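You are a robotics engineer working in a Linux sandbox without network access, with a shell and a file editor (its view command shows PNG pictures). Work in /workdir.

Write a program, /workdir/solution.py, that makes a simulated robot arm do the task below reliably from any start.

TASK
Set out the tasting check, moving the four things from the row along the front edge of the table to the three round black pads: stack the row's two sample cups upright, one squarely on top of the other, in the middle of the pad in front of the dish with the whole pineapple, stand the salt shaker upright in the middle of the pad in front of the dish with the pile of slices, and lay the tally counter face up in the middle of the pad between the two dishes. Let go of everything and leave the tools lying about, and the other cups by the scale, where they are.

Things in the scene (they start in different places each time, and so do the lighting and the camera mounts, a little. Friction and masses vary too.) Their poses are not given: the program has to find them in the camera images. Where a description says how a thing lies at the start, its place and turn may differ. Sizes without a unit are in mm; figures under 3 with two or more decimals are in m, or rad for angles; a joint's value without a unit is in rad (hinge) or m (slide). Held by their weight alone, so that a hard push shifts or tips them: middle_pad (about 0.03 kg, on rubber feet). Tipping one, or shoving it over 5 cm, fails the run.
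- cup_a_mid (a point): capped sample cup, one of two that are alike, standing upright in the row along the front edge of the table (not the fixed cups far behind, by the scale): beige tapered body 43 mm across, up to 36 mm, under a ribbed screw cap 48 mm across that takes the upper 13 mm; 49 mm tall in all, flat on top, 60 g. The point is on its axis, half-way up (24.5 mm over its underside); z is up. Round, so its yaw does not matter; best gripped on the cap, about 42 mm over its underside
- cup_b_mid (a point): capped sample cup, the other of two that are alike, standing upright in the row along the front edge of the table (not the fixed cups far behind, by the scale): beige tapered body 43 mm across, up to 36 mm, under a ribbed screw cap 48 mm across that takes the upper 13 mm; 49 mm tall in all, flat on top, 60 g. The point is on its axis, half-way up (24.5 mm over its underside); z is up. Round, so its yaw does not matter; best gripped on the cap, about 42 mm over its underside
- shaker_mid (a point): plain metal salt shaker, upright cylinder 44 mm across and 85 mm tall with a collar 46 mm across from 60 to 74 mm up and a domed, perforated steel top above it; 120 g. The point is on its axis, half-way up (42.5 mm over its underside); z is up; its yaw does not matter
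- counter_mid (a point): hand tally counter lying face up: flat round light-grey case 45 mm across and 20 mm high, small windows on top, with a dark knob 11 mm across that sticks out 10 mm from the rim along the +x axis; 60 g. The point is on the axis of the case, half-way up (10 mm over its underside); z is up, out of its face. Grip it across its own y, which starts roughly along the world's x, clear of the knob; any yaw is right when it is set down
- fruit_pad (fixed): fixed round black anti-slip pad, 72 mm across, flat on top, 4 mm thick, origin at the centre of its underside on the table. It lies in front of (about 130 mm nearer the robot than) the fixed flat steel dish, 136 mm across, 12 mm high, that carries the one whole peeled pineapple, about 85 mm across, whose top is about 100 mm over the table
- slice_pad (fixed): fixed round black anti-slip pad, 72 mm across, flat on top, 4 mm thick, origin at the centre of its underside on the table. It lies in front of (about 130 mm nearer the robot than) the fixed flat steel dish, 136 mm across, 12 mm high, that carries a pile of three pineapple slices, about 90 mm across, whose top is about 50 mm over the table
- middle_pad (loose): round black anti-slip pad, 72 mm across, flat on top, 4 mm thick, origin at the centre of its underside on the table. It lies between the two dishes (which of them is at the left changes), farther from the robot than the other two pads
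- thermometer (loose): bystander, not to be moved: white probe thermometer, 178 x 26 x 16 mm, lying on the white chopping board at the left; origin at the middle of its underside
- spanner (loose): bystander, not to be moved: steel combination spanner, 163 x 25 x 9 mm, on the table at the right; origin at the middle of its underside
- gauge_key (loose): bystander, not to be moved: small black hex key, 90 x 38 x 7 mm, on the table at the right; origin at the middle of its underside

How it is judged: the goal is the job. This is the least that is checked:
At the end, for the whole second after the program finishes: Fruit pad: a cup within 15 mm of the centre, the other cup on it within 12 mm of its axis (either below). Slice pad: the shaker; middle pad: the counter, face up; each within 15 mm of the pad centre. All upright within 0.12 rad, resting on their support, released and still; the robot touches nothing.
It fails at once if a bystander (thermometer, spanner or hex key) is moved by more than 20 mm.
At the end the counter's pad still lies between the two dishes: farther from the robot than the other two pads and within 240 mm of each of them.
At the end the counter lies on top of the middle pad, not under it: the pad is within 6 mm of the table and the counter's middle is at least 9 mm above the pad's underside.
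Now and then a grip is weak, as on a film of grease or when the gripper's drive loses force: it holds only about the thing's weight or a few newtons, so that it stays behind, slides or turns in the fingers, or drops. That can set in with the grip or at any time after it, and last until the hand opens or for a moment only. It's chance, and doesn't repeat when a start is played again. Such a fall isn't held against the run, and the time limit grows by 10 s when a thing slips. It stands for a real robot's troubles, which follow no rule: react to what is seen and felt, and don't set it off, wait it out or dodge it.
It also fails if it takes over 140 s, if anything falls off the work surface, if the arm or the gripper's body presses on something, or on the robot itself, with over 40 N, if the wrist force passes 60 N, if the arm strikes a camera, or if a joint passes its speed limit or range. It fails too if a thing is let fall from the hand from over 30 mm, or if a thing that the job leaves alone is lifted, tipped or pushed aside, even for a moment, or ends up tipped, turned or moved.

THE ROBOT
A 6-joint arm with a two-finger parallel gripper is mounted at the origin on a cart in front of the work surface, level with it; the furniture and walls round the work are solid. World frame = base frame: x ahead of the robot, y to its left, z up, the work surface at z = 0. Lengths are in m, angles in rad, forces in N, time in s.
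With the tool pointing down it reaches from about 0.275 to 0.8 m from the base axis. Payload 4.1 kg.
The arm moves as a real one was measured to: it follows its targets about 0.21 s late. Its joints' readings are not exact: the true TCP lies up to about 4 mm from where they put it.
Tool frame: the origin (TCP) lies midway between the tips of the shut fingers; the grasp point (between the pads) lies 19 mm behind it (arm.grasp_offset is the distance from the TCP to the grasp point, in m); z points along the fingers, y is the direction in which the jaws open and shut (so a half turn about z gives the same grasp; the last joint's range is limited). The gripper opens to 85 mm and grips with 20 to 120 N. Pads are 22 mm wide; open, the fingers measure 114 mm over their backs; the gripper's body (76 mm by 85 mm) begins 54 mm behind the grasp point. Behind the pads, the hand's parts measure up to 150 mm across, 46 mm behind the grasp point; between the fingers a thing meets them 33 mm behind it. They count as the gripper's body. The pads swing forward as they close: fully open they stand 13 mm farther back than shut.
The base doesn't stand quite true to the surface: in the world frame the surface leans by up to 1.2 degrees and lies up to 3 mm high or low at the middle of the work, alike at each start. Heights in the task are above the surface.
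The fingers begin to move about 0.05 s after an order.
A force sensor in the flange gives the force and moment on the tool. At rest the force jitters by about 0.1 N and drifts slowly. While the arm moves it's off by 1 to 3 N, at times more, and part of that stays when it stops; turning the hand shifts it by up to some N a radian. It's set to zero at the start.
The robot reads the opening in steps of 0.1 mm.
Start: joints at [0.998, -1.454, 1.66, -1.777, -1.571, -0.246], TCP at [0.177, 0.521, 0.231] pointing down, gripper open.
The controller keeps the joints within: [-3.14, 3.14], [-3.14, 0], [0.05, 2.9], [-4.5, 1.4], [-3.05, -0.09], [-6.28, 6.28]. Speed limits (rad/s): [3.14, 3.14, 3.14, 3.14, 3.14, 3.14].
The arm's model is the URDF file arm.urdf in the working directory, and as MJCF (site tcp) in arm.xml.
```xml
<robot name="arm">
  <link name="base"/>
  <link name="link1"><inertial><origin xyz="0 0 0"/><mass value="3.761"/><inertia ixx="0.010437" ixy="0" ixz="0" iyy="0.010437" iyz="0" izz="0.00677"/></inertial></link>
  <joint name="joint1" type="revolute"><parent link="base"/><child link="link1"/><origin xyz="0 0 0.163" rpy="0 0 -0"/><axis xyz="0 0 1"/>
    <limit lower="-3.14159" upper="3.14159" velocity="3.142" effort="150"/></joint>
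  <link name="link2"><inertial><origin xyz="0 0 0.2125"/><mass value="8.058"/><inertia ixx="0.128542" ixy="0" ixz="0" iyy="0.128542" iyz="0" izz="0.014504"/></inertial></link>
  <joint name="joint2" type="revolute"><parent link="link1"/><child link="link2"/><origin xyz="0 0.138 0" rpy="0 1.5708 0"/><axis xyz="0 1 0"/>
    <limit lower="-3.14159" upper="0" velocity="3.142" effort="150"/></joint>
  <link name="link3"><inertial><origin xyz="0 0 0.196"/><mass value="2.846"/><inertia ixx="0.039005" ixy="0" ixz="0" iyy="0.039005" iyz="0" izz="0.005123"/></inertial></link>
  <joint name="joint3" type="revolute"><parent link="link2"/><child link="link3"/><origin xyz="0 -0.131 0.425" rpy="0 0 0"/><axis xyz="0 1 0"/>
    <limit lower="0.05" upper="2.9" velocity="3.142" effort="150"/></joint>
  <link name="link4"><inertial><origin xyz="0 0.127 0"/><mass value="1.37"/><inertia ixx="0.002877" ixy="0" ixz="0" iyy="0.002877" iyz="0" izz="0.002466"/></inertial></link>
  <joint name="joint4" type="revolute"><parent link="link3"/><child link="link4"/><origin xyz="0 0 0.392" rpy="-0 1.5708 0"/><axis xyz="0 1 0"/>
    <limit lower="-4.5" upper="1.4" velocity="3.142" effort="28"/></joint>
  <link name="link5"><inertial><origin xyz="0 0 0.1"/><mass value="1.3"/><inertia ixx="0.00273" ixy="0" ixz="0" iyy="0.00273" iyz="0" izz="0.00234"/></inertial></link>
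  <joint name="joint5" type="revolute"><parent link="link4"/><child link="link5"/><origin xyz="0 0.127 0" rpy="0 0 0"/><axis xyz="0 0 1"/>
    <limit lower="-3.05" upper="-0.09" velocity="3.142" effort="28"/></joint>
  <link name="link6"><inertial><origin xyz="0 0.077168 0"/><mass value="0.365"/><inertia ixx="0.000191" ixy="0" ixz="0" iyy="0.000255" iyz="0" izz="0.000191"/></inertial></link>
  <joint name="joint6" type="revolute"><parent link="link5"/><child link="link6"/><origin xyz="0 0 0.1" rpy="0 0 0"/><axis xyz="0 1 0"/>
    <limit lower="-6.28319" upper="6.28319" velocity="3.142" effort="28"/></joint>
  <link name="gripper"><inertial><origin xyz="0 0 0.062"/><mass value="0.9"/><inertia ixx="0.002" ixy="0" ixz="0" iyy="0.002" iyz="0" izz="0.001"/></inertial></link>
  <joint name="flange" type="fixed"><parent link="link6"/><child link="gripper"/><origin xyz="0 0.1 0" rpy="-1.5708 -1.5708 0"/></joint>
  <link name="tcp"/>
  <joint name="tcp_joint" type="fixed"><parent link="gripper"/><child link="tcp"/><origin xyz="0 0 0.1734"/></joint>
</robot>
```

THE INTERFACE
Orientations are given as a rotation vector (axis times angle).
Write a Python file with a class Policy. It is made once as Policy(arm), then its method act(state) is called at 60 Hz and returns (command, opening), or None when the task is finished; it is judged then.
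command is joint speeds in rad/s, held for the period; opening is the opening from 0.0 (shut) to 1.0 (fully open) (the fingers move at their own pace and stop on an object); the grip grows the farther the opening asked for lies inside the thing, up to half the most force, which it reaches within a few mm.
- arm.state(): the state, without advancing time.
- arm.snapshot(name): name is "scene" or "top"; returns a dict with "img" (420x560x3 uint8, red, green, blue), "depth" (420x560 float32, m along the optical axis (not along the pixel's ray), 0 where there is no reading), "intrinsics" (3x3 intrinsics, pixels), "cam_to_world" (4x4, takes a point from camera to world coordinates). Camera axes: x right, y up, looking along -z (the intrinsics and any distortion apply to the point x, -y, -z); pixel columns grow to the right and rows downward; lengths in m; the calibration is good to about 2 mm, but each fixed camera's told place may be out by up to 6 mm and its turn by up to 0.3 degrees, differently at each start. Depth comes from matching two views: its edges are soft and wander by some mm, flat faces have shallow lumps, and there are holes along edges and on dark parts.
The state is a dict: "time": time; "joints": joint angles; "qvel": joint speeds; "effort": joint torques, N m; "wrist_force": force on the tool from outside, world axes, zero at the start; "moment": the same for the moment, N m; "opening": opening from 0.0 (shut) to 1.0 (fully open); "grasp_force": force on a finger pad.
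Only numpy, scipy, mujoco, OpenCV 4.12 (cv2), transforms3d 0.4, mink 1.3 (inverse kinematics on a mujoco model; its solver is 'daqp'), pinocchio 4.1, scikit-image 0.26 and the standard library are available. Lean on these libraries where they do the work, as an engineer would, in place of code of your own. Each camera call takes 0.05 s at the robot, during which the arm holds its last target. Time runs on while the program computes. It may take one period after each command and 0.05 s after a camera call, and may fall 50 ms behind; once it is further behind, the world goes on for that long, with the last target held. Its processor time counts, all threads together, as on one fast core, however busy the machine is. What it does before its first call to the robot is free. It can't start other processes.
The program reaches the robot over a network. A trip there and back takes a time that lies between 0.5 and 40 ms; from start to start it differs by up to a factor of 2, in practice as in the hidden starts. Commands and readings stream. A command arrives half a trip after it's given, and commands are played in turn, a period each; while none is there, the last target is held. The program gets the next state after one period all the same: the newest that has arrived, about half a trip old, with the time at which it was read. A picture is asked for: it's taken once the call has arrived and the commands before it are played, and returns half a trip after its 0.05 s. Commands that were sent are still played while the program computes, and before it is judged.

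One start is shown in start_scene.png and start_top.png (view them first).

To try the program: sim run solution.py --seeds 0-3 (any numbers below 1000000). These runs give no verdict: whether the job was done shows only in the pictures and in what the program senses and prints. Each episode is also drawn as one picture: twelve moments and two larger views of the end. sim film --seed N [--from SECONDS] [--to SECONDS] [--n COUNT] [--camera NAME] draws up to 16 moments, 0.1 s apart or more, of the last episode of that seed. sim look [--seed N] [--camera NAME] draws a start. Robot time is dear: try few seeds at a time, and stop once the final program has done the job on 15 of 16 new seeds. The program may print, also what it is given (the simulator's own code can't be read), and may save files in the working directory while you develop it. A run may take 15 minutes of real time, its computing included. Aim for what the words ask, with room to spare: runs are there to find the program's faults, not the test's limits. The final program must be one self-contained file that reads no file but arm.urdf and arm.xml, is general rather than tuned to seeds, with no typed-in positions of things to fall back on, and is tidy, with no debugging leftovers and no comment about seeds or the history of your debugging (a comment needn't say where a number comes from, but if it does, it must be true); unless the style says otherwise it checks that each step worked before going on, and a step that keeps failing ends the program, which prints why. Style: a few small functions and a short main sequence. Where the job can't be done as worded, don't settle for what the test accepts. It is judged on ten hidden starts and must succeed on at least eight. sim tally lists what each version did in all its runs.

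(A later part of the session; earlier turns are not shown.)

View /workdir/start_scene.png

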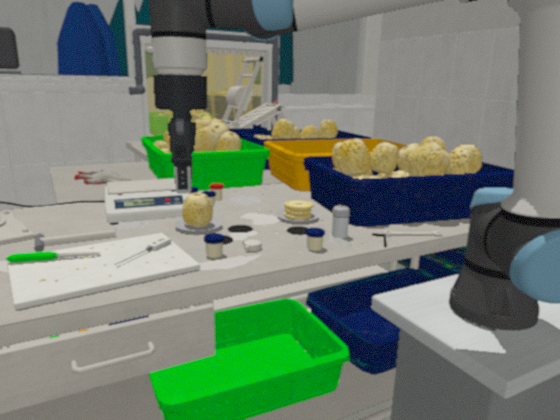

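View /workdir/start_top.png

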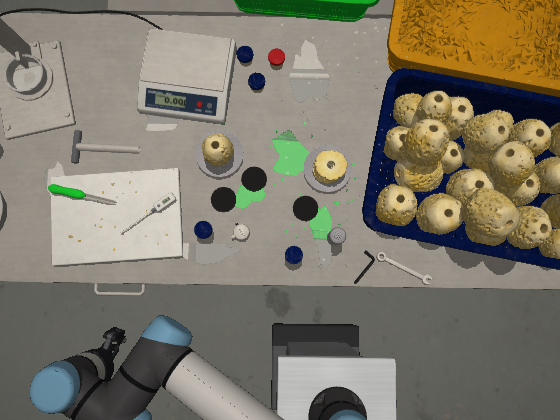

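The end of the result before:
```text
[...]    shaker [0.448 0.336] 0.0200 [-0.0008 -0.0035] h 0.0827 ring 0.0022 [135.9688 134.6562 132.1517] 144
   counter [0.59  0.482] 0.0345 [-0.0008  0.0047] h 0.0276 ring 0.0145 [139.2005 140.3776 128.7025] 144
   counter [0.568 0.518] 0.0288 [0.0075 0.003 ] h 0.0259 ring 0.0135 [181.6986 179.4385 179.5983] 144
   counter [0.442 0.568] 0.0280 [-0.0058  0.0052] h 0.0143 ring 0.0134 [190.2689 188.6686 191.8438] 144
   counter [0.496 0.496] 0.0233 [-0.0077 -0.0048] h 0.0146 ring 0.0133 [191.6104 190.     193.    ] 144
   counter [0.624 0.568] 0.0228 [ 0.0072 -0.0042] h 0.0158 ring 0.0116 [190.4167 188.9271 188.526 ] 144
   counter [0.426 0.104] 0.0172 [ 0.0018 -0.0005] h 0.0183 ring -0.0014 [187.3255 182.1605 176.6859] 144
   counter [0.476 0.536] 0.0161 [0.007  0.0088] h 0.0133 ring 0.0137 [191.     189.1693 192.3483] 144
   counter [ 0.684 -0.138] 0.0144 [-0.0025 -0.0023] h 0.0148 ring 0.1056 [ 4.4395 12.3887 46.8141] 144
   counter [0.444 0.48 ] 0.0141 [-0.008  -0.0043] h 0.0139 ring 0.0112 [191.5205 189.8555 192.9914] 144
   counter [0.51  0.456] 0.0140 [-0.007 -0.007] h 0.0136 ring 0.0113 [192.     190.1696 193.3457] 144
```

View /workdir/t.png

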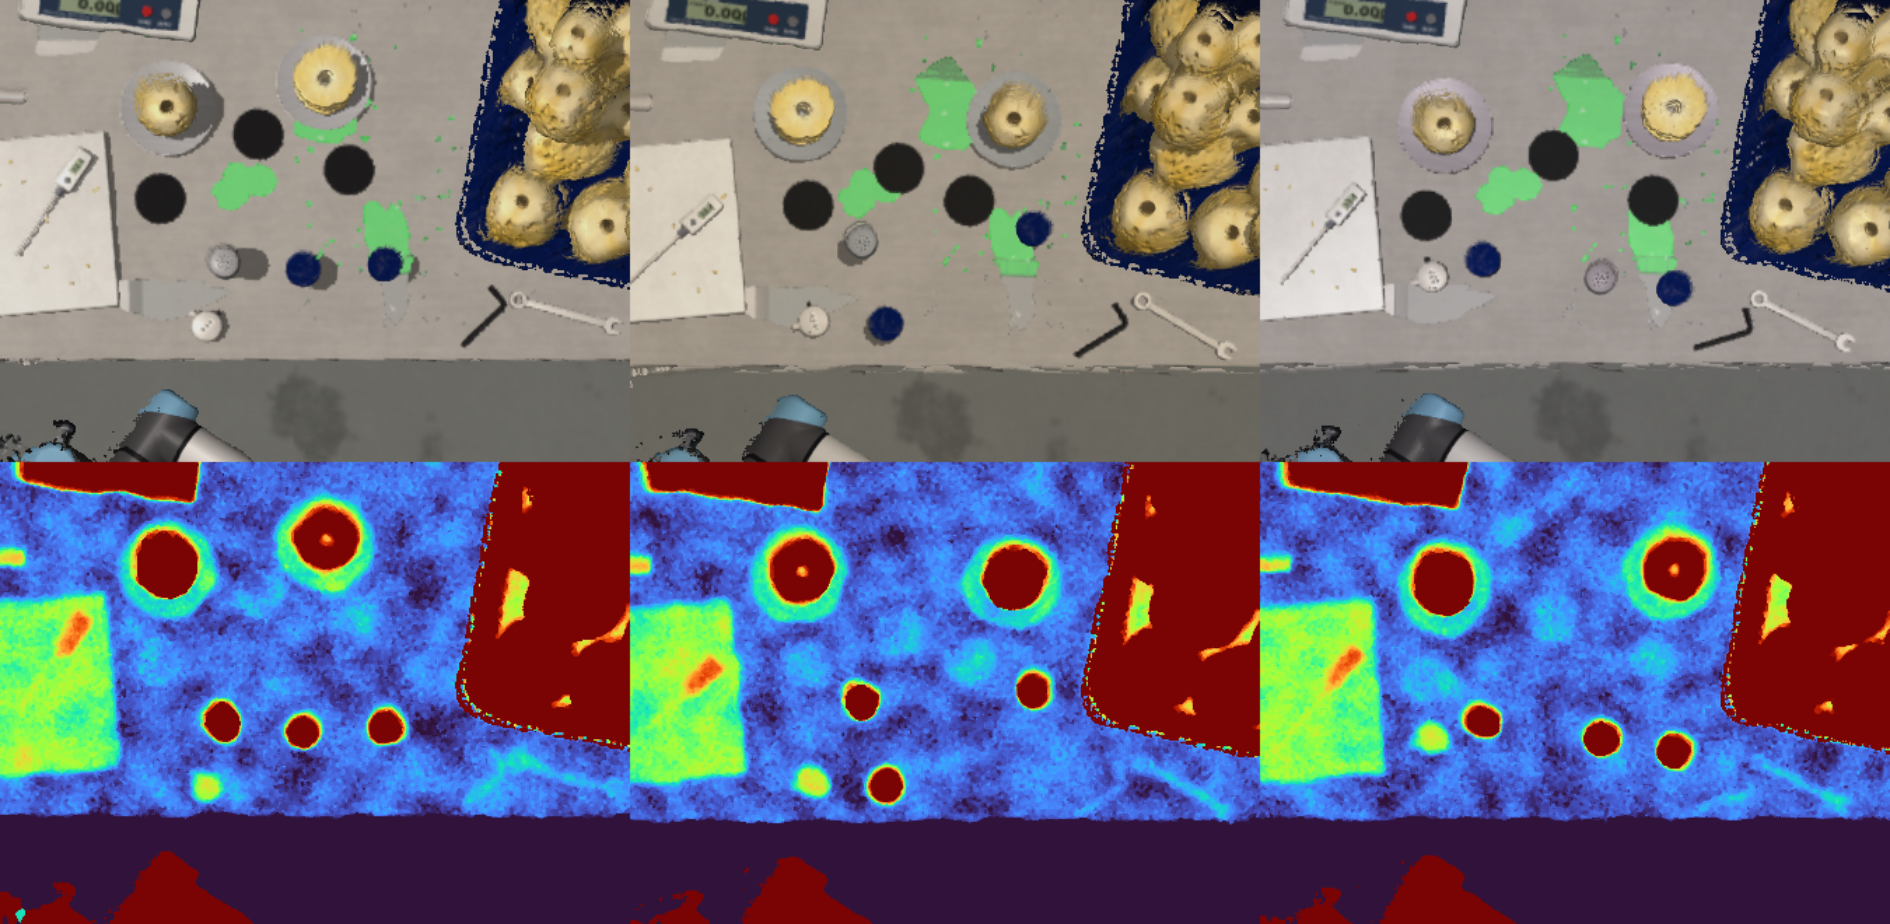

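```bash
cd /workdir; cat perc.py > probe.py; cat >> probe.py <<'E'
import mink, mujoco, pickle, time
DT=1/60
def down(yaw): return Rotation.from_euler('xz',[np.pi,yaw-np.pi/2])
class Policy:
    def __init__(s,arm):
        s.arm=arm; s.cfg=mink.Configuration(mujoco.MjModel.from_xml_path('arm.xml'))
        s.task=mink.FrameTask('tcp','site',1.0,1.0)
        s.st=arm.state(); s.cfg.update(s.st['joints']); s.open=1.; s.gen=s.main(); s.log=[]; s.tag=''
    def act(s,st):
        s.st=st; r=next(s.gen,None)
        if r is None: pickle.dump(s.log,open('probe.pkl','wb'))
        else: s.log.append((s.tag,st,s.cfg.q.copy(),s.open))
        return r
    def step(s,p,R):
        s.p,s.R=p,R
        M=np.eye(4);M[:3,:3]=R.as_matrix();M[:3,3]=p
        s.task.set_target(mink.SE3.from_matrix(s.T@M))
        v=mink.solve_ik(s.cfg,[s.task],DT,'daqp',1e-8); s.cfg.integrate_inplace(v,DT)
        return v,s.open
    def wait(s,t):
        for _ in range(round(t/DT)): yield s.step(s.p,s.R)
    def move(s,p,R=None,v=.3):
        p=np.array(p);p0,R0=s.p,s.R;R=R0 if R is None else R;turn=(R*R0.inv()).as_rotvec()
        n=int(max(np.linalg.norm(p-p0)/v,np.linalg.norm(turn)/1.1,.5)/DT)
        for i in range(1,n+1):
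            t=i/n;a=t**3*(10-15*t+6*t*t);yield s.step(p0+a*(p-p0),Rotation.from_rotvec(a*turn)*R0)
    def touch(s,v,zmin):
        f0=s.st['wrist_force'][2]
        while s.st['wrist_force'][2]-f0<3 and s.p[2]>zmin: yield s.step(s.p-[0,0,v*DT],s.R)
        print('touch',s.p,s.st['time'])
    def main(s):
        shots=[s.arm.snapshot('top') for _ in range(4)];s.T=fit_table(cloud(shots));v=View(shots,s.T)
        M=np.linalg.inv(s.T)@s.cfg.get_transform_frame_to_world('tcp','site').as_matrix();s.p=M[:3,3];s.R=Rotation.from_matrix(M[:3,:3]);home=(s.p,s.R)
        print(s.p,M[:3,1])
        cup=v.rim(np.array([.472,.166]),.024,.049);cnt=v.rim(np.array([.394,.302]),.0225,.02);print(cup,cnt)
        s.tag='go';s.open=0
        yield from s.move([*cup,.15],down(0));yield from s.move([*cup,.065],v=.1);yield from s.wait(.6)
        s.tag='touch';yield from s.touch(.008,.035);yield from s.wait(.6);dz=s.p[2]-.049
        s.tag='up';yield from s.move([*cup,.075],v=.1);s.open=1;yield from s.wait(.8)
        yield from s.move([*cup,.022+dz],v=.1);yield from s.wait(.4)
        s.tag='grip'
        for o in (52,48,47,46,45,44,42,38):
            s.open=o/85;yield from s.wait(.8 if o==52 else .35);print(o,s.st['opening']*85,s.st['grasp_force'],s.st['wrist_force'])
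        s.tag='lift';yield from s.move([*cup,.04+dz],v=.1);yield from s.wait(.6)
        s.tag='set';yield from s.touch(.012,.015+dz);yield from s.move(s.p+[0,0,.002]);yield from s.wait(.4)
        s.open=1;yield from s.wait(.6)
        s.tag='counter';yield from s.move([*cup,.13]);yield from s.move([*cnt,.13],down(-.68));yield from s.move([*cnt,.005+dz],v=.1);yield from s.wait(.4)
        s.open=.45;yield from s.wait(1.2);print('counter',s.st['opening']*85,s.st['grasp_force'])
        pickle.dump([s.arm.snapshot('scene') for _ in range(4)],open('hand.pkl','wb'))
E
sim run probe.py --seeds 2
```

```text
seed 2: ran (22.88 s, 0.13 s of it while the program computed)
  peaks (forces smoothed over 0.04 s; joint_speed as a share of its limit): {'wrist_N': 39.03, 'joint_speed': 0.77}
  printed:
    [0.18193787 0.52160544 0.23811715] [ 0.94685085 -0.32103396 -0.0202649 ]
    [0.471   0.16625] [0.39475 0.3035 ]
    touch [0.471      0.16625    0.04553333] 6.8583
    52 52.02418032786885 0.0 [-3.86872512  1.1614067   0.41547554]
    48 48.052868852459014 2.0978981629014015 [-4.36794382  1.42273713  1.01790477]
    47 47.39098360655738 20.633515119552612 [-4.45803396  0.79168965  3.16795518]
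    46 46.861475409836075 42.47721076011658 [-5.10890309  1.01527155  5.14717306]
    45 46.464344262295086 60.29822766780853 [-5.28551865  1.05617383  6.50174025]
    44 46.464344262295086 60.30083119869232 [-5.42489432  0.45024866  6.93833947]
    42 46.464344262295086 60.304006934165955 [-5.46482669  0.50388075  6.37000119]
    38 46.464344262295086 60.305970311164856 [-4.79726982  0.76167834  6.54082946]
    touch [0.471      0.16625    0.01613333] 15.7583
    counter 42.36065573770492 59.67017590999603
seed 2 drawn, picture: /workdir/pics/film_9_2.png
1 run
```

```bash
cd /workdir; cat > an.py <<'E'
import pickle,numpy as np,mujoco
np.set_printoptions(precision=2,suppress=True)
m=mujoco.MjModel.from_xml_path('arm.xml');d=mujoco.MjData(m)
def fk(q): d.qpos[:]=q;mujoco.mj_kinematics(m,d);return d.site_xpos[0].copy()*1000
L=pickle.load(open('probe.pkl','rb'))
for i,(tag,st,q,o) in enumerate(L):
    if (tag in('touch','set') and i%3==0) or i%15==0: print(tag,'%.2f'%st['time'],fk(q),fk(st['joints'])-fk(q),st['wrist_force'],'%.1f %.1f %.1f'%(o*85,st['opening']*85,st['grasp_force']))
E
python an.py
```

View /workdir/pics/film_9_2.png

```text
go 0.00 [176.54 520.88 231.3 ] [-0.  0.  0.] [0. 0. 0.] 0.0 85.0 0.0
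go 0.69 [179.36 517.43 230.5 ] [-2.67  3.28  0.77] [ 0.24  0.48 -0.16] 0.0 62.3 0.0
go 0.94 [193.98 499.6  226.34] [-13.31  16.24   3.75] [-0.98  0.32  0.52] 0.0 24.1 0.0
go 1.19 [224.26 462.68 217.74] [-27.93  34.42   8.04] [-1.93 -1.21  1.01] 0.0 0.0 0.0
go 1.44 [268.28 408.99 205.24] [-41.04  51.2   12.  ] [-1.26  0.19 -1.46] 0.0 0.0 0.0
go 1.69 [320.28 345.55 190.46] [-48.87  61.77  14.42] [-1.25 -1.69 -1.23] 0.0 0.0 0.0
go 1.94 [372.55 281.76 175.61] [-49.68  63.43  14.65] [-5.34 -0.82 -0.5 ] 0.0 0.0 0.0
go 2.19 [417.28 227.13 162.89] [-43.35  55.64  12.69] [-3.45  1.28 -0.07] 0.0 0.0 0.0
go 2.44 [448.55 188.93 154.  ] [-31.32  40.15   9.19] [-5.4  -0.41 -0.01] 0.0 0.0 0.0
go 2.69 [464.16 169.88 149.57] [-16.75  21.33   4.89] [-4.54  0.33 -0.74] 0.0 0.0 0.0
go 2.94 [467.51 165.79 148.61] [-4.76  6.02  1.41] [-4.16  1.18 -0.48] 0.0 0.0 0.0
go 3.19 [467.73 165.81 138.9 ] [-0.76  0.71  9.63] [-4.17  1.23  0.4 ] 0.0 0.0 0.0
go 3.44 [468.66 165.94  96.66] [-0.57 -0.01 37.85] [-4.28  1.48  1.75] 0.0 0.0 0.0
go 3.69 [469.38 166.03  65.5 ] [-0.2  -0.05 30.46] [-4.16  0.47  0.76] 0.0 0.0 0.0
go 3.94 [469.42 166.04  63.63] [-0.11 -0.03  5.51] [-2.99  1.79  0.1 ] 0.0 0.0 0.0
go 4.19 [469.42 166.04  63.63] [-0.02 -0.01  0.58] [-4.02  1.19  0.54] 0.0 0.0 0.0
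touch 4.44 [469.42 166.04  63.37] [-0.   -0.    0.33] [-3.67  1.14  0.14] 0.0 0.0 0.0
touch 4.49 [469.43 166.04  62.97] [-0.01 -0.01  0.7 ] [-3.56  1.41  0.73] 0.0 0.0 0.0
touch 4.54 [469.44 166.04  62.57] [-0.01 -0.01  1.07] [-3.65  0.59  0.49] 0.0 0.0 0.0
touch 4.59 [469.45 166.04  62.17] [-0.01 -0.01  1.37] [-3.87  1.12  0.53] 0.0 0.0 0.0
touch 4.64 [469.46 166.04  61.77] [-0.02 -0.01  1.58] [-3.65  1.13  1.06] 0.0 0.0 0.0
touch 4.69 [469.47 166.04  61.37] [-0.02 -0.01  1.72] [-3.51  0.99  0.97] 0.0 0.0 0.0
touch 4.74 [469.48 166.04  60.97] [-0.02 -0.    1.82] [-3.72  0.99  0.41] 0.0 0.0 0.0
touch 4.79 [469.49 166.05  60.57] [-0.03 -0.    1.87] [-3.52  1.4   0.47] 0.0 0.0 0.0
touch 4.84 [469.5  166.05  60.17] [-0.03 -0.01  1.91] [-3.5   1.66  0.29] 0.0 0.0 0.0
touch 4.89 [469.5  166.05  59.77] [-0.03 -0.01  1.94] [-3.62  0.63  0.31] 0.0 0.0 0.0
touch 4.94 [469.51 166.05  59.37] [-0.04 -0.01  1.95] [-3.67  0.99  0.45] 0.0 0.0 0.0
touch 4.99 [469.52 166.05  58.97] [-0.04 -0.01  1.96] [-4.08  1.12 -0.01] 0.0 0.0 0.0
touch 5.04 [469.53 166.05  58.57] [-0.04 -0.    1.96] [-4.3   1.21 -0.12] 0.0 0.0 0.0
touch 5.09 [469.54 166.05  58.17] [-0.04 -0.01  1.97] [-3.69  1.14  0.05] 0.0 0.0 0.0
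touch 5.14 [469.55 166.05  57.77] [-0.04 -0.    1.97] [-3.92  0.96  0.6 ] 0.0 0.0 0.0
touch 5.19 [469.56 166.06  57.37] [-0.03 -0.01  1.98] [-3.57  1.05 -0.  ] 0.0 0.0 0.0
touch 5.24 [469.57 166.06  56.97] [-0.03 -0.01  1.98] [-4.01  1.21 -0.04] 0.0 0.0 0.0
touch 5.29 [469.58 166.06  56.57] [-0.04 -0.01  1.97] [-4.12  1.35  0.27] 0.0 0.0 0.0
touch 5.34 [469.59 166.06  56.17] [-0.04 -0.01  1.98] [-4.2   1.09  0.34] 0.0 0.0 0.0
touch 5.39 [469.59 166.06  55.77] [-0.04 -0.01  1.97] [-4.23  1.28  0.13] 0.0 0.0 0.0
touch 5.44 [469.6  166.06  55.37] [-0.03 -0.01  1.98] [-4.31  1.48  0.66] 0.0 0.0 0.0
touch 5.49 [469.61 166.06  54.97] [-0.03 -0.01  1.98] [-4.11  1.43  0.33] 0.0 0.0 0.0
touch 5.54 [469.62 166.06  54.57] [-0.03 -0.01  1.98] [-4.71  1.18  0.36] 0.0 0.0 0.0
touch 5.59 [469.63 166.07  54.17] [-0.03 -0.01  1.98] [-4.43  1.5   0.25] 0.0 0.0 0.0
touch 5.64 [469.64 166.07  53.77] [-0.04 -0.01  1.97] [-3.96  1.53  0.52] 0.0 0.0 0.0
touch 5.69 [469.65 166.07  53.37] [-0.03 -0.    1.98] [-3.88  1.4   0.35] 0.0 0.0 0.0
touch 5.74 [469.66 166.07  52.97] [-0.04 -0.    1.97] [-3.82  1.19  0.55] 0.0 0.0 0.0
touch 5.79 [469.67 166.07  52.57] [-0.04 -0.01  1.98] [-4.01  1.29  0.1 ] 0.0 0.0 0.0
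touch 5.84 [469.68 166.07  52.17] [-0.04 -0.01  1.97] [-3.97  1.15  0.69] 0.0 0.0 0.0
touch 5.89 [469.68 166.07  51.77] [-0.03 -0.01  1.98] [-4.01  0.82  0.75] 0.0 0.0 0.0
touch 5.94 [469.69 166.07  51.37] [-0.04 -0.01  1.97] [-4.4   1.33  0.45] 0.0 0.0 0.0
touch 5.99 [469.7  166.07  50.97] [-0.03 -0.01  1.98] [-4.15  1.2   0.52] 0.0 0.0 0.0
touch 6.04 [469.71 166.08  50.57] [-0.03 -0.    1.98] [-3.81  1.55  0.35] 0.0 0.0 0.0
touch 6.09 [469.72 166.08  50.17] [-0.04 -0.01  1.97] [-4.41  1.46  0.29] 0.0 0.0 0.0
touch 6.14 [469.73 166.08  49.77] [-0.04 -0.01  1.98] [-4.31  1.25  0.26] 0.0 0.0 0.0
touch 6.19 [469.74 166.08  49.37] [-0.04 -0.01  1.98] [-4.23  1.35  0.52] 0.0 0.0 0.0
touch 6.24 [469.75 166.08  48.97] [-0.04 -0.01  1.97] [-4.07  1.03  0.24] 0.0 0.0 0.0
touch 6.29 [469.76 166.08  48.57] [-0.04 -0.01  1.97] [-4.01  1.14  0.45] 0.0 0.0 0.0
touch 6.34 [469.77 166.08  48.17] [-0.04 -0.01  1.97] [-3.82  1.16  0.13] 0.0 0.0 0.0
touch 6.39 [469.77 166.08  47.77] [-0.04 -0.01  1.97] [-3.87  1.02 -0.18] 0.0 0.0 0.0
touch 6.44 [469.78 166.09  47.37] [-0.03 -0.01  1.98] [-3.87  1.29  0.45] 0.0 0.0 0.0
touch 6.49 [469.79 166.09  46.97] [-0.04 -0.01  1.97] [-4.06  1.    0.57] 0.0 0.0 0.0
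touch 6.54 [469.8  166.09  46.57] [-0.04 -0.01  1.97] [-3.58  0.85  0.22] 0.0 0.0 0.0
touch 6.59 [469.81 166.09  46.17] [-0.04 -0.01  1.97] [-4.12  1.09  0.23] 0.0 0.0 0.0
touch 6.64 [469.82 166.09  45.77] [-0.04 -0.    1.98] [-4.32  1.04  0.14] 0.0 0.0 0.0
touch 6.69 [469.83 166.09  45.37] [-0.04 -0.01  1.97] [-4.14  1.07 -0.05] 0.0 0.0 0.0
touch 6.74 [469.84 166.09  44.97] [-0.03 -0.01  1.98] [-3.68  1.13  0.14] 0.0 0.0 0.0
touch 6.79 [469.85 166.09  44.57] [-0.04 -0.01  1.97] [-3.58  1.45 -0.  ] 0.0 0.0 0.0
touch 6.84 [469.85 166.1   44.17] [-0.03 -0.01  1.98] [-3.99  1.29  1.45] 0.0 0.0 0.7
touch 6.89 [469.85 166.1   44.17] [0.18 0.01 1.85] [-7.31  0.68 13.41] 0.0 0.0 6.4
touch 6.94 [469.85 166.1   44.17] [0.42 0.03 1.77] [-9.13  0.85 18.68] 0.0 0.0 9.3
touch 6.99 [469.85 166.1   44.17] [0.64 0.06 1.75] [-11.11   0.18  23.99] 0.0 0.0 11.8
touch 7.04 [469.85 166.1   44.17] [0.79 0.08 1.73] [-12.05  -0.07  26.81] 0.0 0.0 13.4
touch 7.09 [469.85 166.1   44.17] [0.9  0.1  1.73] [-12.77   0.13  28.81] 0.0 0.0 14.4
touch 7.14 [469.85 166.1   44.17] [0.97 0.11 1.73] [-12.78   0.17  30.52] 0.0 0.0 15.1
touch 7.19 [469.85 166.1   44.17] [1.02 0.12 1.73] [-13.08  -0.03  31.2 ] 0.0 0.0 15.5
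touch 7.24 [469.85 166.1   44.17] [1.05 0.12 1.72] [-13.63  -0.15  31.76] 0.0 0.0 15.7
touch 7.29 [469.85 166.1   44.17] [1.07 0.13 1.72] [-14.    -0.01  32.05] 0.0 0.0 15.9
touch 7.34 [469.85 166.1   44.17] [1.08 0.13 1.72] [-14.38   0.12  31.92] 0.0 0.0 16.0
touch 7.39 [469.85 166.1   44.17] [1.09 0.13 1.72] [-14.24   0.11  32.47] 0.0 0.0 16.0
touch 7.44 [469.85 166.1   44.17] [1.1  0.13 1.73] [-14.03  -0.    32.51] 0.0 0.0 16.1
up 7.69 [469.52 166.05  58.9 ] [  1.03   0.13 -12.77] [-3.38  1.04  2.45] 0.0 -0.0 1.1
up 7.94 [469.19 166.01  73.63] [  0.39   0.03 -13.31] [-4.49  0.82 -0.29] 0.0 0.0 0.0
up 8.19 [469.19 166.01  73.63] [ 0.17  0.01 -1.75] [-3.5   1.07 -0.26] 85.0 22.0 0.0
up 8.44 [469.19 166.01  73.63] [ 0.03 -0.01 -0.17] [-3.72  0.72 -0.35] 85.0 59.0 0.0
up 8.69 [469.19 166.01  73.63] [ 0.01 -0.   -0.01] [-4.28  0.8  -0.47] 85.0 85.0 0.0
up 8.94 [469.51 166.05  59.14] [-0.25 -0.04 14.2 ] [-4.04  1.03 -0.1 ] 85.0 85.0 0.0
up 9.19 [470.4  166.17  19.71] [-0.32 -0.05 34.34] [-3.04  1.63 -0.43] 85.0 85.0 0.0
up 9.44 [470.46 166.18  17.18] [-0.14 -0.04  6.91] [-3.13  1.02 -0.11] 85.0 85.0 0.0
up 9.69 [470.46 166.18  17.18] [-0.03 -0.01  0.72] [-3.82  1.09  0.17] 85.0 85.0 0.0
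grip 9.94 [470.46 166.18  17.18] [-0.   -0.    0.08] [-4.05  0.76  0.45] 52.0 64.7 0.0
grip 10.19 [470.46 166.18  17.18] [ 0.   -0.    0.01] [-4.08  1.07  0.3 ] 52.0 52.0 0.0
grip 10.44 [470.46 166.18  17.18] [ 0. -0.  0.] [-3.72  1.15  0.37] 52.0 52.0 0.0
grip 10.69 [470.46 166.18  17.18] [ 0.02 -0.    0.03] [-4.01  1.11  1.36] 48.0 48.1 2.1
grip 10.94 [470.46 166.18  17.18] [ 0.02 -0.    0.03] [-6.21  1.03  7.03] 47.0 47.7 11.4
grip 11.19 [470.46 166.18  17.18] [0.11 0.01 0.15] [-4.43  0.91  3.02] 47.0 47.4 20.6
grip 11.44 [470.46 166.18  17.18] [0.2  0.02 0.26] [-5.15  0.49  4.93] 46.0 46.9 42.5
grip 11.69 [470.46 166.18  17.18] [0.27 0.03 0.35] [-5.46  0.39  6.98] 45.0 46.5 60.3
grip 11.94 [470.46 166.18  17.18] [0.27 0.03 0.35] [-5.32  0.54  6.6 ] 44.0 46.5 60.3
grip 12.19 [470.46 166.18  17.18] [0.26 0.03 0.34] [-5.64  1.08  6.69] 44.0 46.5 60.3
grip 12.44 [470.46 166.18  17.18] [0.27 0.03 0.35] [-5.19  0.65  6.41] 42.0 46.5 60.3
grip 12.69 [470.46 166.18  17.18] [0.26 0.03 0.34] [-5.35  0.63  6.64] 38.0 46.5 60.3
grip 12.94 [470.46 166.18  17.18] [0.27 0.03 0.35] [-5.4   0.6   6.86] 38.0 46.5 60.3
lift 13.19 [470.26 166.15  26.18] [ 0.2   0.02 -8.38] [-3.89  0.47 -1.05] 38.0 46.3 61.4
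lift 13.44 [470.06 166.12  35.17] [ 0.18  0.01 -8.17] [-4.04  1.26 -1.03] 38.0 46.3 61.4
lift 13.69 [470.06 166.12  35.17] [ 0.07  0.01 -1.1 ] [-3.65  1.08 -0.78] 38.0 46.3 61.4
lift 13.94 [470.06 166.12  35.17] [-0.   -0.   -0.13] [-3.45  1.19 -1.2 ] 38.0 46.3 61.4
set 14.09 [470.07 166.12  34.57] [-0.04 -0.    0.54] [-3.7   0.92 -1.01] 38.0 46.3 61.4
set 14.14 [470.08 166.13  33.97] [-0.05 -0.01  1.15] [-3.59  1.4  -0.66] 38.0 46.3 61.4
set 14.19 [470.1  166.13  33.38] [-0.05 -0.01  1.7 ] [-3.82  1.34 -0.72] 38.0 46.3 61.4
set 14.24 [470.11 166.13  32.78] [-0.05 -0.01  2.11] [-3.81  1.29 -1.01] 38.0 46.3 61.4
set 14.29 [470.12 166.13  32.18] [-0.06 -0.01  2.4 ] [-3.72  1.1  -1.34] 38.0 46.3 61.4
set 14.34 [470.14 166.13  31.58] [-0.07 -0.01  2.59] [-3.61  1.7  -1.33] 38.0 46.3 61.4
set 14.39 [470.15 166.14  30.98] [-0.07 -0.02  2.71] [-3.71  0.84 -0.69] 38.0 46.3 61.4
set 14.44 [470.16 166.14  30.38] [-0.08 -0.01  2.79] [-3.65  1.08 -0.25] 38.0 46.3 61.4
set 14.49 [470.18 166.14  29.78] [-0.08 -0.01  2.84] [-3.54  1.13 -0.36] 38.0 46.3 61.4
set 14.54 [470.19 166.14  29.18] [-0.08 -0.01  2.87] [-4.57  1.08 -0.72] 38.0 46.3 61.4
set 14.59 [470.2  166.14  28.58] [-0.09 -0.01  2.89] [-4.01  1.63 -0.22] 38.0 46.3 61.4
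set 14.64 [470.22 166.14  27.98] [-0.08 -0.02  2.91] [-3.98  1.85 -0.22] 38.0 46.3 61.4
set 14.69 [470.23 166.15  27.38] [-0.09 -0.01  2.91] [-3.61  1.29 -0.3 ] 38.0 46.3 61.4
set 14.74 [470.24 166.15  26.78] [-0.09 -0.01  2.92] [-3.86  1.32 -0.03] 38.0 46.3 61.4
set 14.79 [470.26 166.15  26.18] [-0.09 -0.01  2.92] [-4.38  0.82 -0.31] 38.0 46.3 61.4
set 14.84 [470.27 166.15  25.58] [-0.1  -0.01  2.92] [-4.13  0.97 -0.65] 38.0 46.3 61.4
set 14.89 [470.29 166.15  24.98] [-0.09 -0.01  2.93] [-4.13  1.53 -0.42] 38.0 46.3 61.4
set 14.94 [470.3  166.16  24.38] [-0.09 -0.01  2.93] [-4.15  0.82 -0.45] 38.0 46.3 61.4
set 14.99 [470.31 166.16  23.78] [-0.1  -0.02  2.92] [-4.34  1.02 -0.23] 38.0 46.3 61.4
set 15.04 [470.33 166.16  23.18] [-0.1  -0.01  2.92] [-4.25  1.   -0.05] 38.0 46.3 61.4
set 15.09 [470.34 166.16  22.58] [-0.09 -0.01  2.93] [-4.91  1.64 -0.18] 38.0 46.3 61.4
set 15.14 [470.35 166.16  21.98] [-0.09 -0.01  2.93] [-3.81  1.42 -0.02] 38.0 46.3 61.4
set 15.19 [470.37 166.16  21.38] [-0.09 -0.01  2.93] [-4.26  1.42 -0.52] 38.0 46.3 61.4
set 15.24 [470.38 166.17  20.78] [-0.09 -0.01  2.93] [-4.39  1.28 -0.18] 38.0 46.3 61.4
set 15.29 [470.39 166.17  20.18] [-0.09 -0.01  2.92] [-4.26  0.99  0.13] 38.0 46.3 61.4
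set 15.34 [470.41 166.17  19.58] [-0.09 -0.02  2.93] [-3.94  1.39 -0.03] 38.0 46.3 61.4
set 15.39 [470.42 166.17  18.98] [-0.09 -0.01  2.93] [-4.1   1.15  0.05] 38.0 46.3 61.4
set 15.44 [470.43 166.17  18.38] [-0.09 -0.01  2.93] [-3.63  1.38  0.2 ] 38.0 46.3 61.4
set 15.49 [470.45 166.18  17.78] [-0.08 -0.01  2.93] [-4.15  1.25  0.58] 38.0 46.3 61.4
set 15.54 [470.46 166.18  17.18] [-0.09 -0.01  2.93] [-4.35  1.26 -0.27] 38.0 46.3 61.4
set 15.59 [470.47 166.18  16.58] [-0.09 -0.02  2.92] [-4.18  1.23  0.16] 38.0 46.3 61.4
set 15.64 [470.49 166.18  15.98] [-0.09 -0.02  2.93] [-4.12  1.16  0.21] 38.0 46.3 61.4
set 15.69 [470.5  166.18  15.38] [-0.09 -0.02  2.93] [-3.9   1.45 -0.01] 38.0 46.3 61.4
set 15.74 [470.51 166.18  14.78] [-0.09 -0.01  2.93] [-3.89  1.33  0.01] 38.0 46.3 61.4
set 15.79 [470.51 166.18  14.8 ] [0.18 0.02 2.62] [-8.63  0.76 16.67] 38.0 46.3 62.8
set 15.84 [470.51 166.18  14.9 ] [0.57 0.05 2.41] [-11.09   0.47  25.96] 38.0 46.3 63.6
set 15.89 [470.51 166.18  15.11] [0.9  0.09 2.11] [-12.82   0.39  32.96] 38.0 46.3 64.1
set 15.94 [470.5  166.18  15.41] [1.16 0.12 1.76] [-13.72   0.48  37.17] 38.0 46.3 64.4
set 15.99 [470.49 166.18  15.78] [1.29 0.13 1.37] [-14.55  -0.04  38.6 ] 38.0 46.3 64.5
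set 16.04 [470.48 166.18  16.14] [1.35 0.14 1.  ] [-14.5    0.07  38.05] 38.0 46.3 64.5
set 16.09 [470.48 166.18  16.45] [1.35 0.15 0.74] [-12.65   0.48  34.73] 38.0 46.3 64.3
set 16.14 [470.47 166.18  16.66] [1.32 0.15 0.58] [-9.86  0.88 29.51] 38.0 46.3 63.8
set 16.19 [470.47 166.18  16.76] [1.26 0.14 0.53] [-7.06  1.37 23.69] 38.0 46.3 63.3
set 16.24 [470.47 166.18  16.78] [1.22 0.13 0.58] [-4.42  1.52 18.22] 38.0 46.3 62.8
set 16.29 [470.47 166.18  16.78] [1.17 0.12 0.64] [-2.52  1.94 13.81] 38.0 46.3 62.5
set 16.34 [470.47 166.18  16.78] [1.13 0.12 0.69] [-1.79  1.59 11.41] 38.0 46.3 62.3
set 16.39 [470.47 166.18  16.78] [1.03 0.09 0.7 ] [-1.79  1.44 10.57] 38.0 46.3 62.2
set 16.44 [470.47 166.18  16.78] [0.97 0.08 0.71] [-1.83  1.74  9.47] 38.0 46.3 62.2
set 16.49 [470.47 166.18  16.78] [0.91 0.06 0.72] [-1.87  1.57  9.19] 38.0 46.3 62.2
set 16.54 [470.47 166.18  16.78] [0.88 0.06 0.72] [-2.09  1.37  9.13] 38.0 46.3 62.1
set 16.59 [470.47 166.18  16.78] [0.85 0.06 0.72] [-1.67  1.55  9.04] 38.0 46.3 62.1
set 16.64 [470.47 166.18  16.78] [0.83 0.05 0.72] [-1.75  1.57  8.86] 38.0 46.3 62.1
set 16.69 [470.47 166.18  16.78] [0.83 0.05 0.73] [-1.63  1.21  8.65] 85.0 46.3 62.1
set 16.74 [470.47 166.18  16.78] [0.81 0.05 0.72] [-3.49  0.86  1.83] 85.0 47.0 32.7
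set 16.79 [470.47 166.18  16.78] [ 0.18 -0.    0.22] [-4.19  0.8  -0.14] 85.0 53.3 0.0
set 16.84 [470.47 166.18  16.78] [ 0.03 -0.01  0.06] [-4.19  0.95  0.06] 85.0 60.6 0.0
set 16.89 [470.47 166.18  16.78] [ 0.01 -0.    0.02] [-4.09  0.72 -0.05] 85.0 67.8 0.0
set 16.94 [470.47 166.18  16.78] [ 0.01 -0.    0.01] [-3.93  1.22  0.26] 85.0 74.5 0.0
set 16.99 [470.47 166.18  16.78] [ 0.01 -0.    0.  ] [-4.02  0.96  0.44] 85.0 81.1 0.0
set 17.04 [470.47 166.18  16.78] [0.02 0.   0.02] [-3.93  0.87  0.18] 85.0 84.9 0.0
set 17.09 [470.47 166.18  16.78] [ 0.01 -0.    0.  ] [-4.05  0.87  0.2 ] 85.0 85.0 0.0
set 17.14 [470.47 166.18  16.78] [ 0.01 -0.01  0.  ] [-3.66  1.21  0.09] 85.0 85.0 0.0
set 17.19 [470.47 166.18  16.78] [ 0.01 -0.    0.  ] [-3.99  0.95  0.24] 85.0 85.0 0.0
set 17.24 [470.47 166.18  16.78] [ 0.01 -0.01  0.  ] [-4.2   0.94  0.1 ] 85.0 85.0 0.0
counter 17.44 [469.62 166.07  52.3 ] [  0.72   0.09 -34.76] [-4.16  0.94 -1.75] 85.0 85.0 0.0
counter 17.69 [467.98 165.84 127.66] [  2.41   0.21 -65.48] [-4.29  0.66 -0.54] 85.0 85.0 0.0
counter 17.94 [452.87 192.78 128.36] [ 16.16 -26.23 -10.3 ] [-3.69 -0.17  0.7 ] 85.0 85.0 0.0
counter 18.19 [401.25 285.75 127.48] [ 46.36 -81.08  -0.35] [-1.03 -1.66  0.  ] 85.0 85.0 0.0
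counter 18.44 [391.73 303.09 127.  ] [ 14.94 -23.98   0.5 ] [-3.67  5.03  1.02] 85.0 85.0 0.0
counter 18.69 [392.05 303.13 112.68] [ 1.48 -2.65 13.19] [-2.77  1.92  1.23] 85.0 85.0 0.0
counter 18.94 [392.91 303.25  74.  ] [-0.35 -0.24 35.42] [-3.14  3.24  0.48] 85.0 85.0 0.0
counter 19.19 [393.92 303.39  29.22] [-0.38  0.05 42.71] [-3.51  1.98  0.78] 85.0 85.0 0.0
counter 19.44 [394.52 303.47   2.68] [-0.2   0.07 27.44] [-3.13  2.68 -1.13] 85.0 85.0 0.0
counter 19.69 [394.61 303.48  -1.11] [-0.1  -0.02  6.44] [-3.58  1.69 -0.63] 85.0 85.0 0.0
counter 19.94 [394.61 303.48  -1.11] [-0.03 -0.01  0.7 ] [-3.27  2.92 -0.15] 85.0 85.0 0.0
counter 20.19 [394.61 303.48  -1.11] [0.01 0.   0.08] [-3.21  2.55 -0.11] 38.2 78.4 0.0
counter 20.44 [394.61 303.48  -1.11] [0.08 0.02 0.09] [-11.35  -0.79  30.  ] 38.2 42.8 58.8
counter 20.69 [394.61 303.48  -1.11] [0.37 0.16 0.45] [-4.28  2.03  7.42] 38.2 42.4 59.7
counter 20.94 [394.61 303.48  -1.11] [0.37 0.16 0.45] [-4.38  1.93  7.43] 38.2 42.4 59.7
counter 21.19 [394.61 303.48  -1.11] [0.37 0.16 0.45] [-4.05  1.92  7.48] 38.2 42.4 59.7
```

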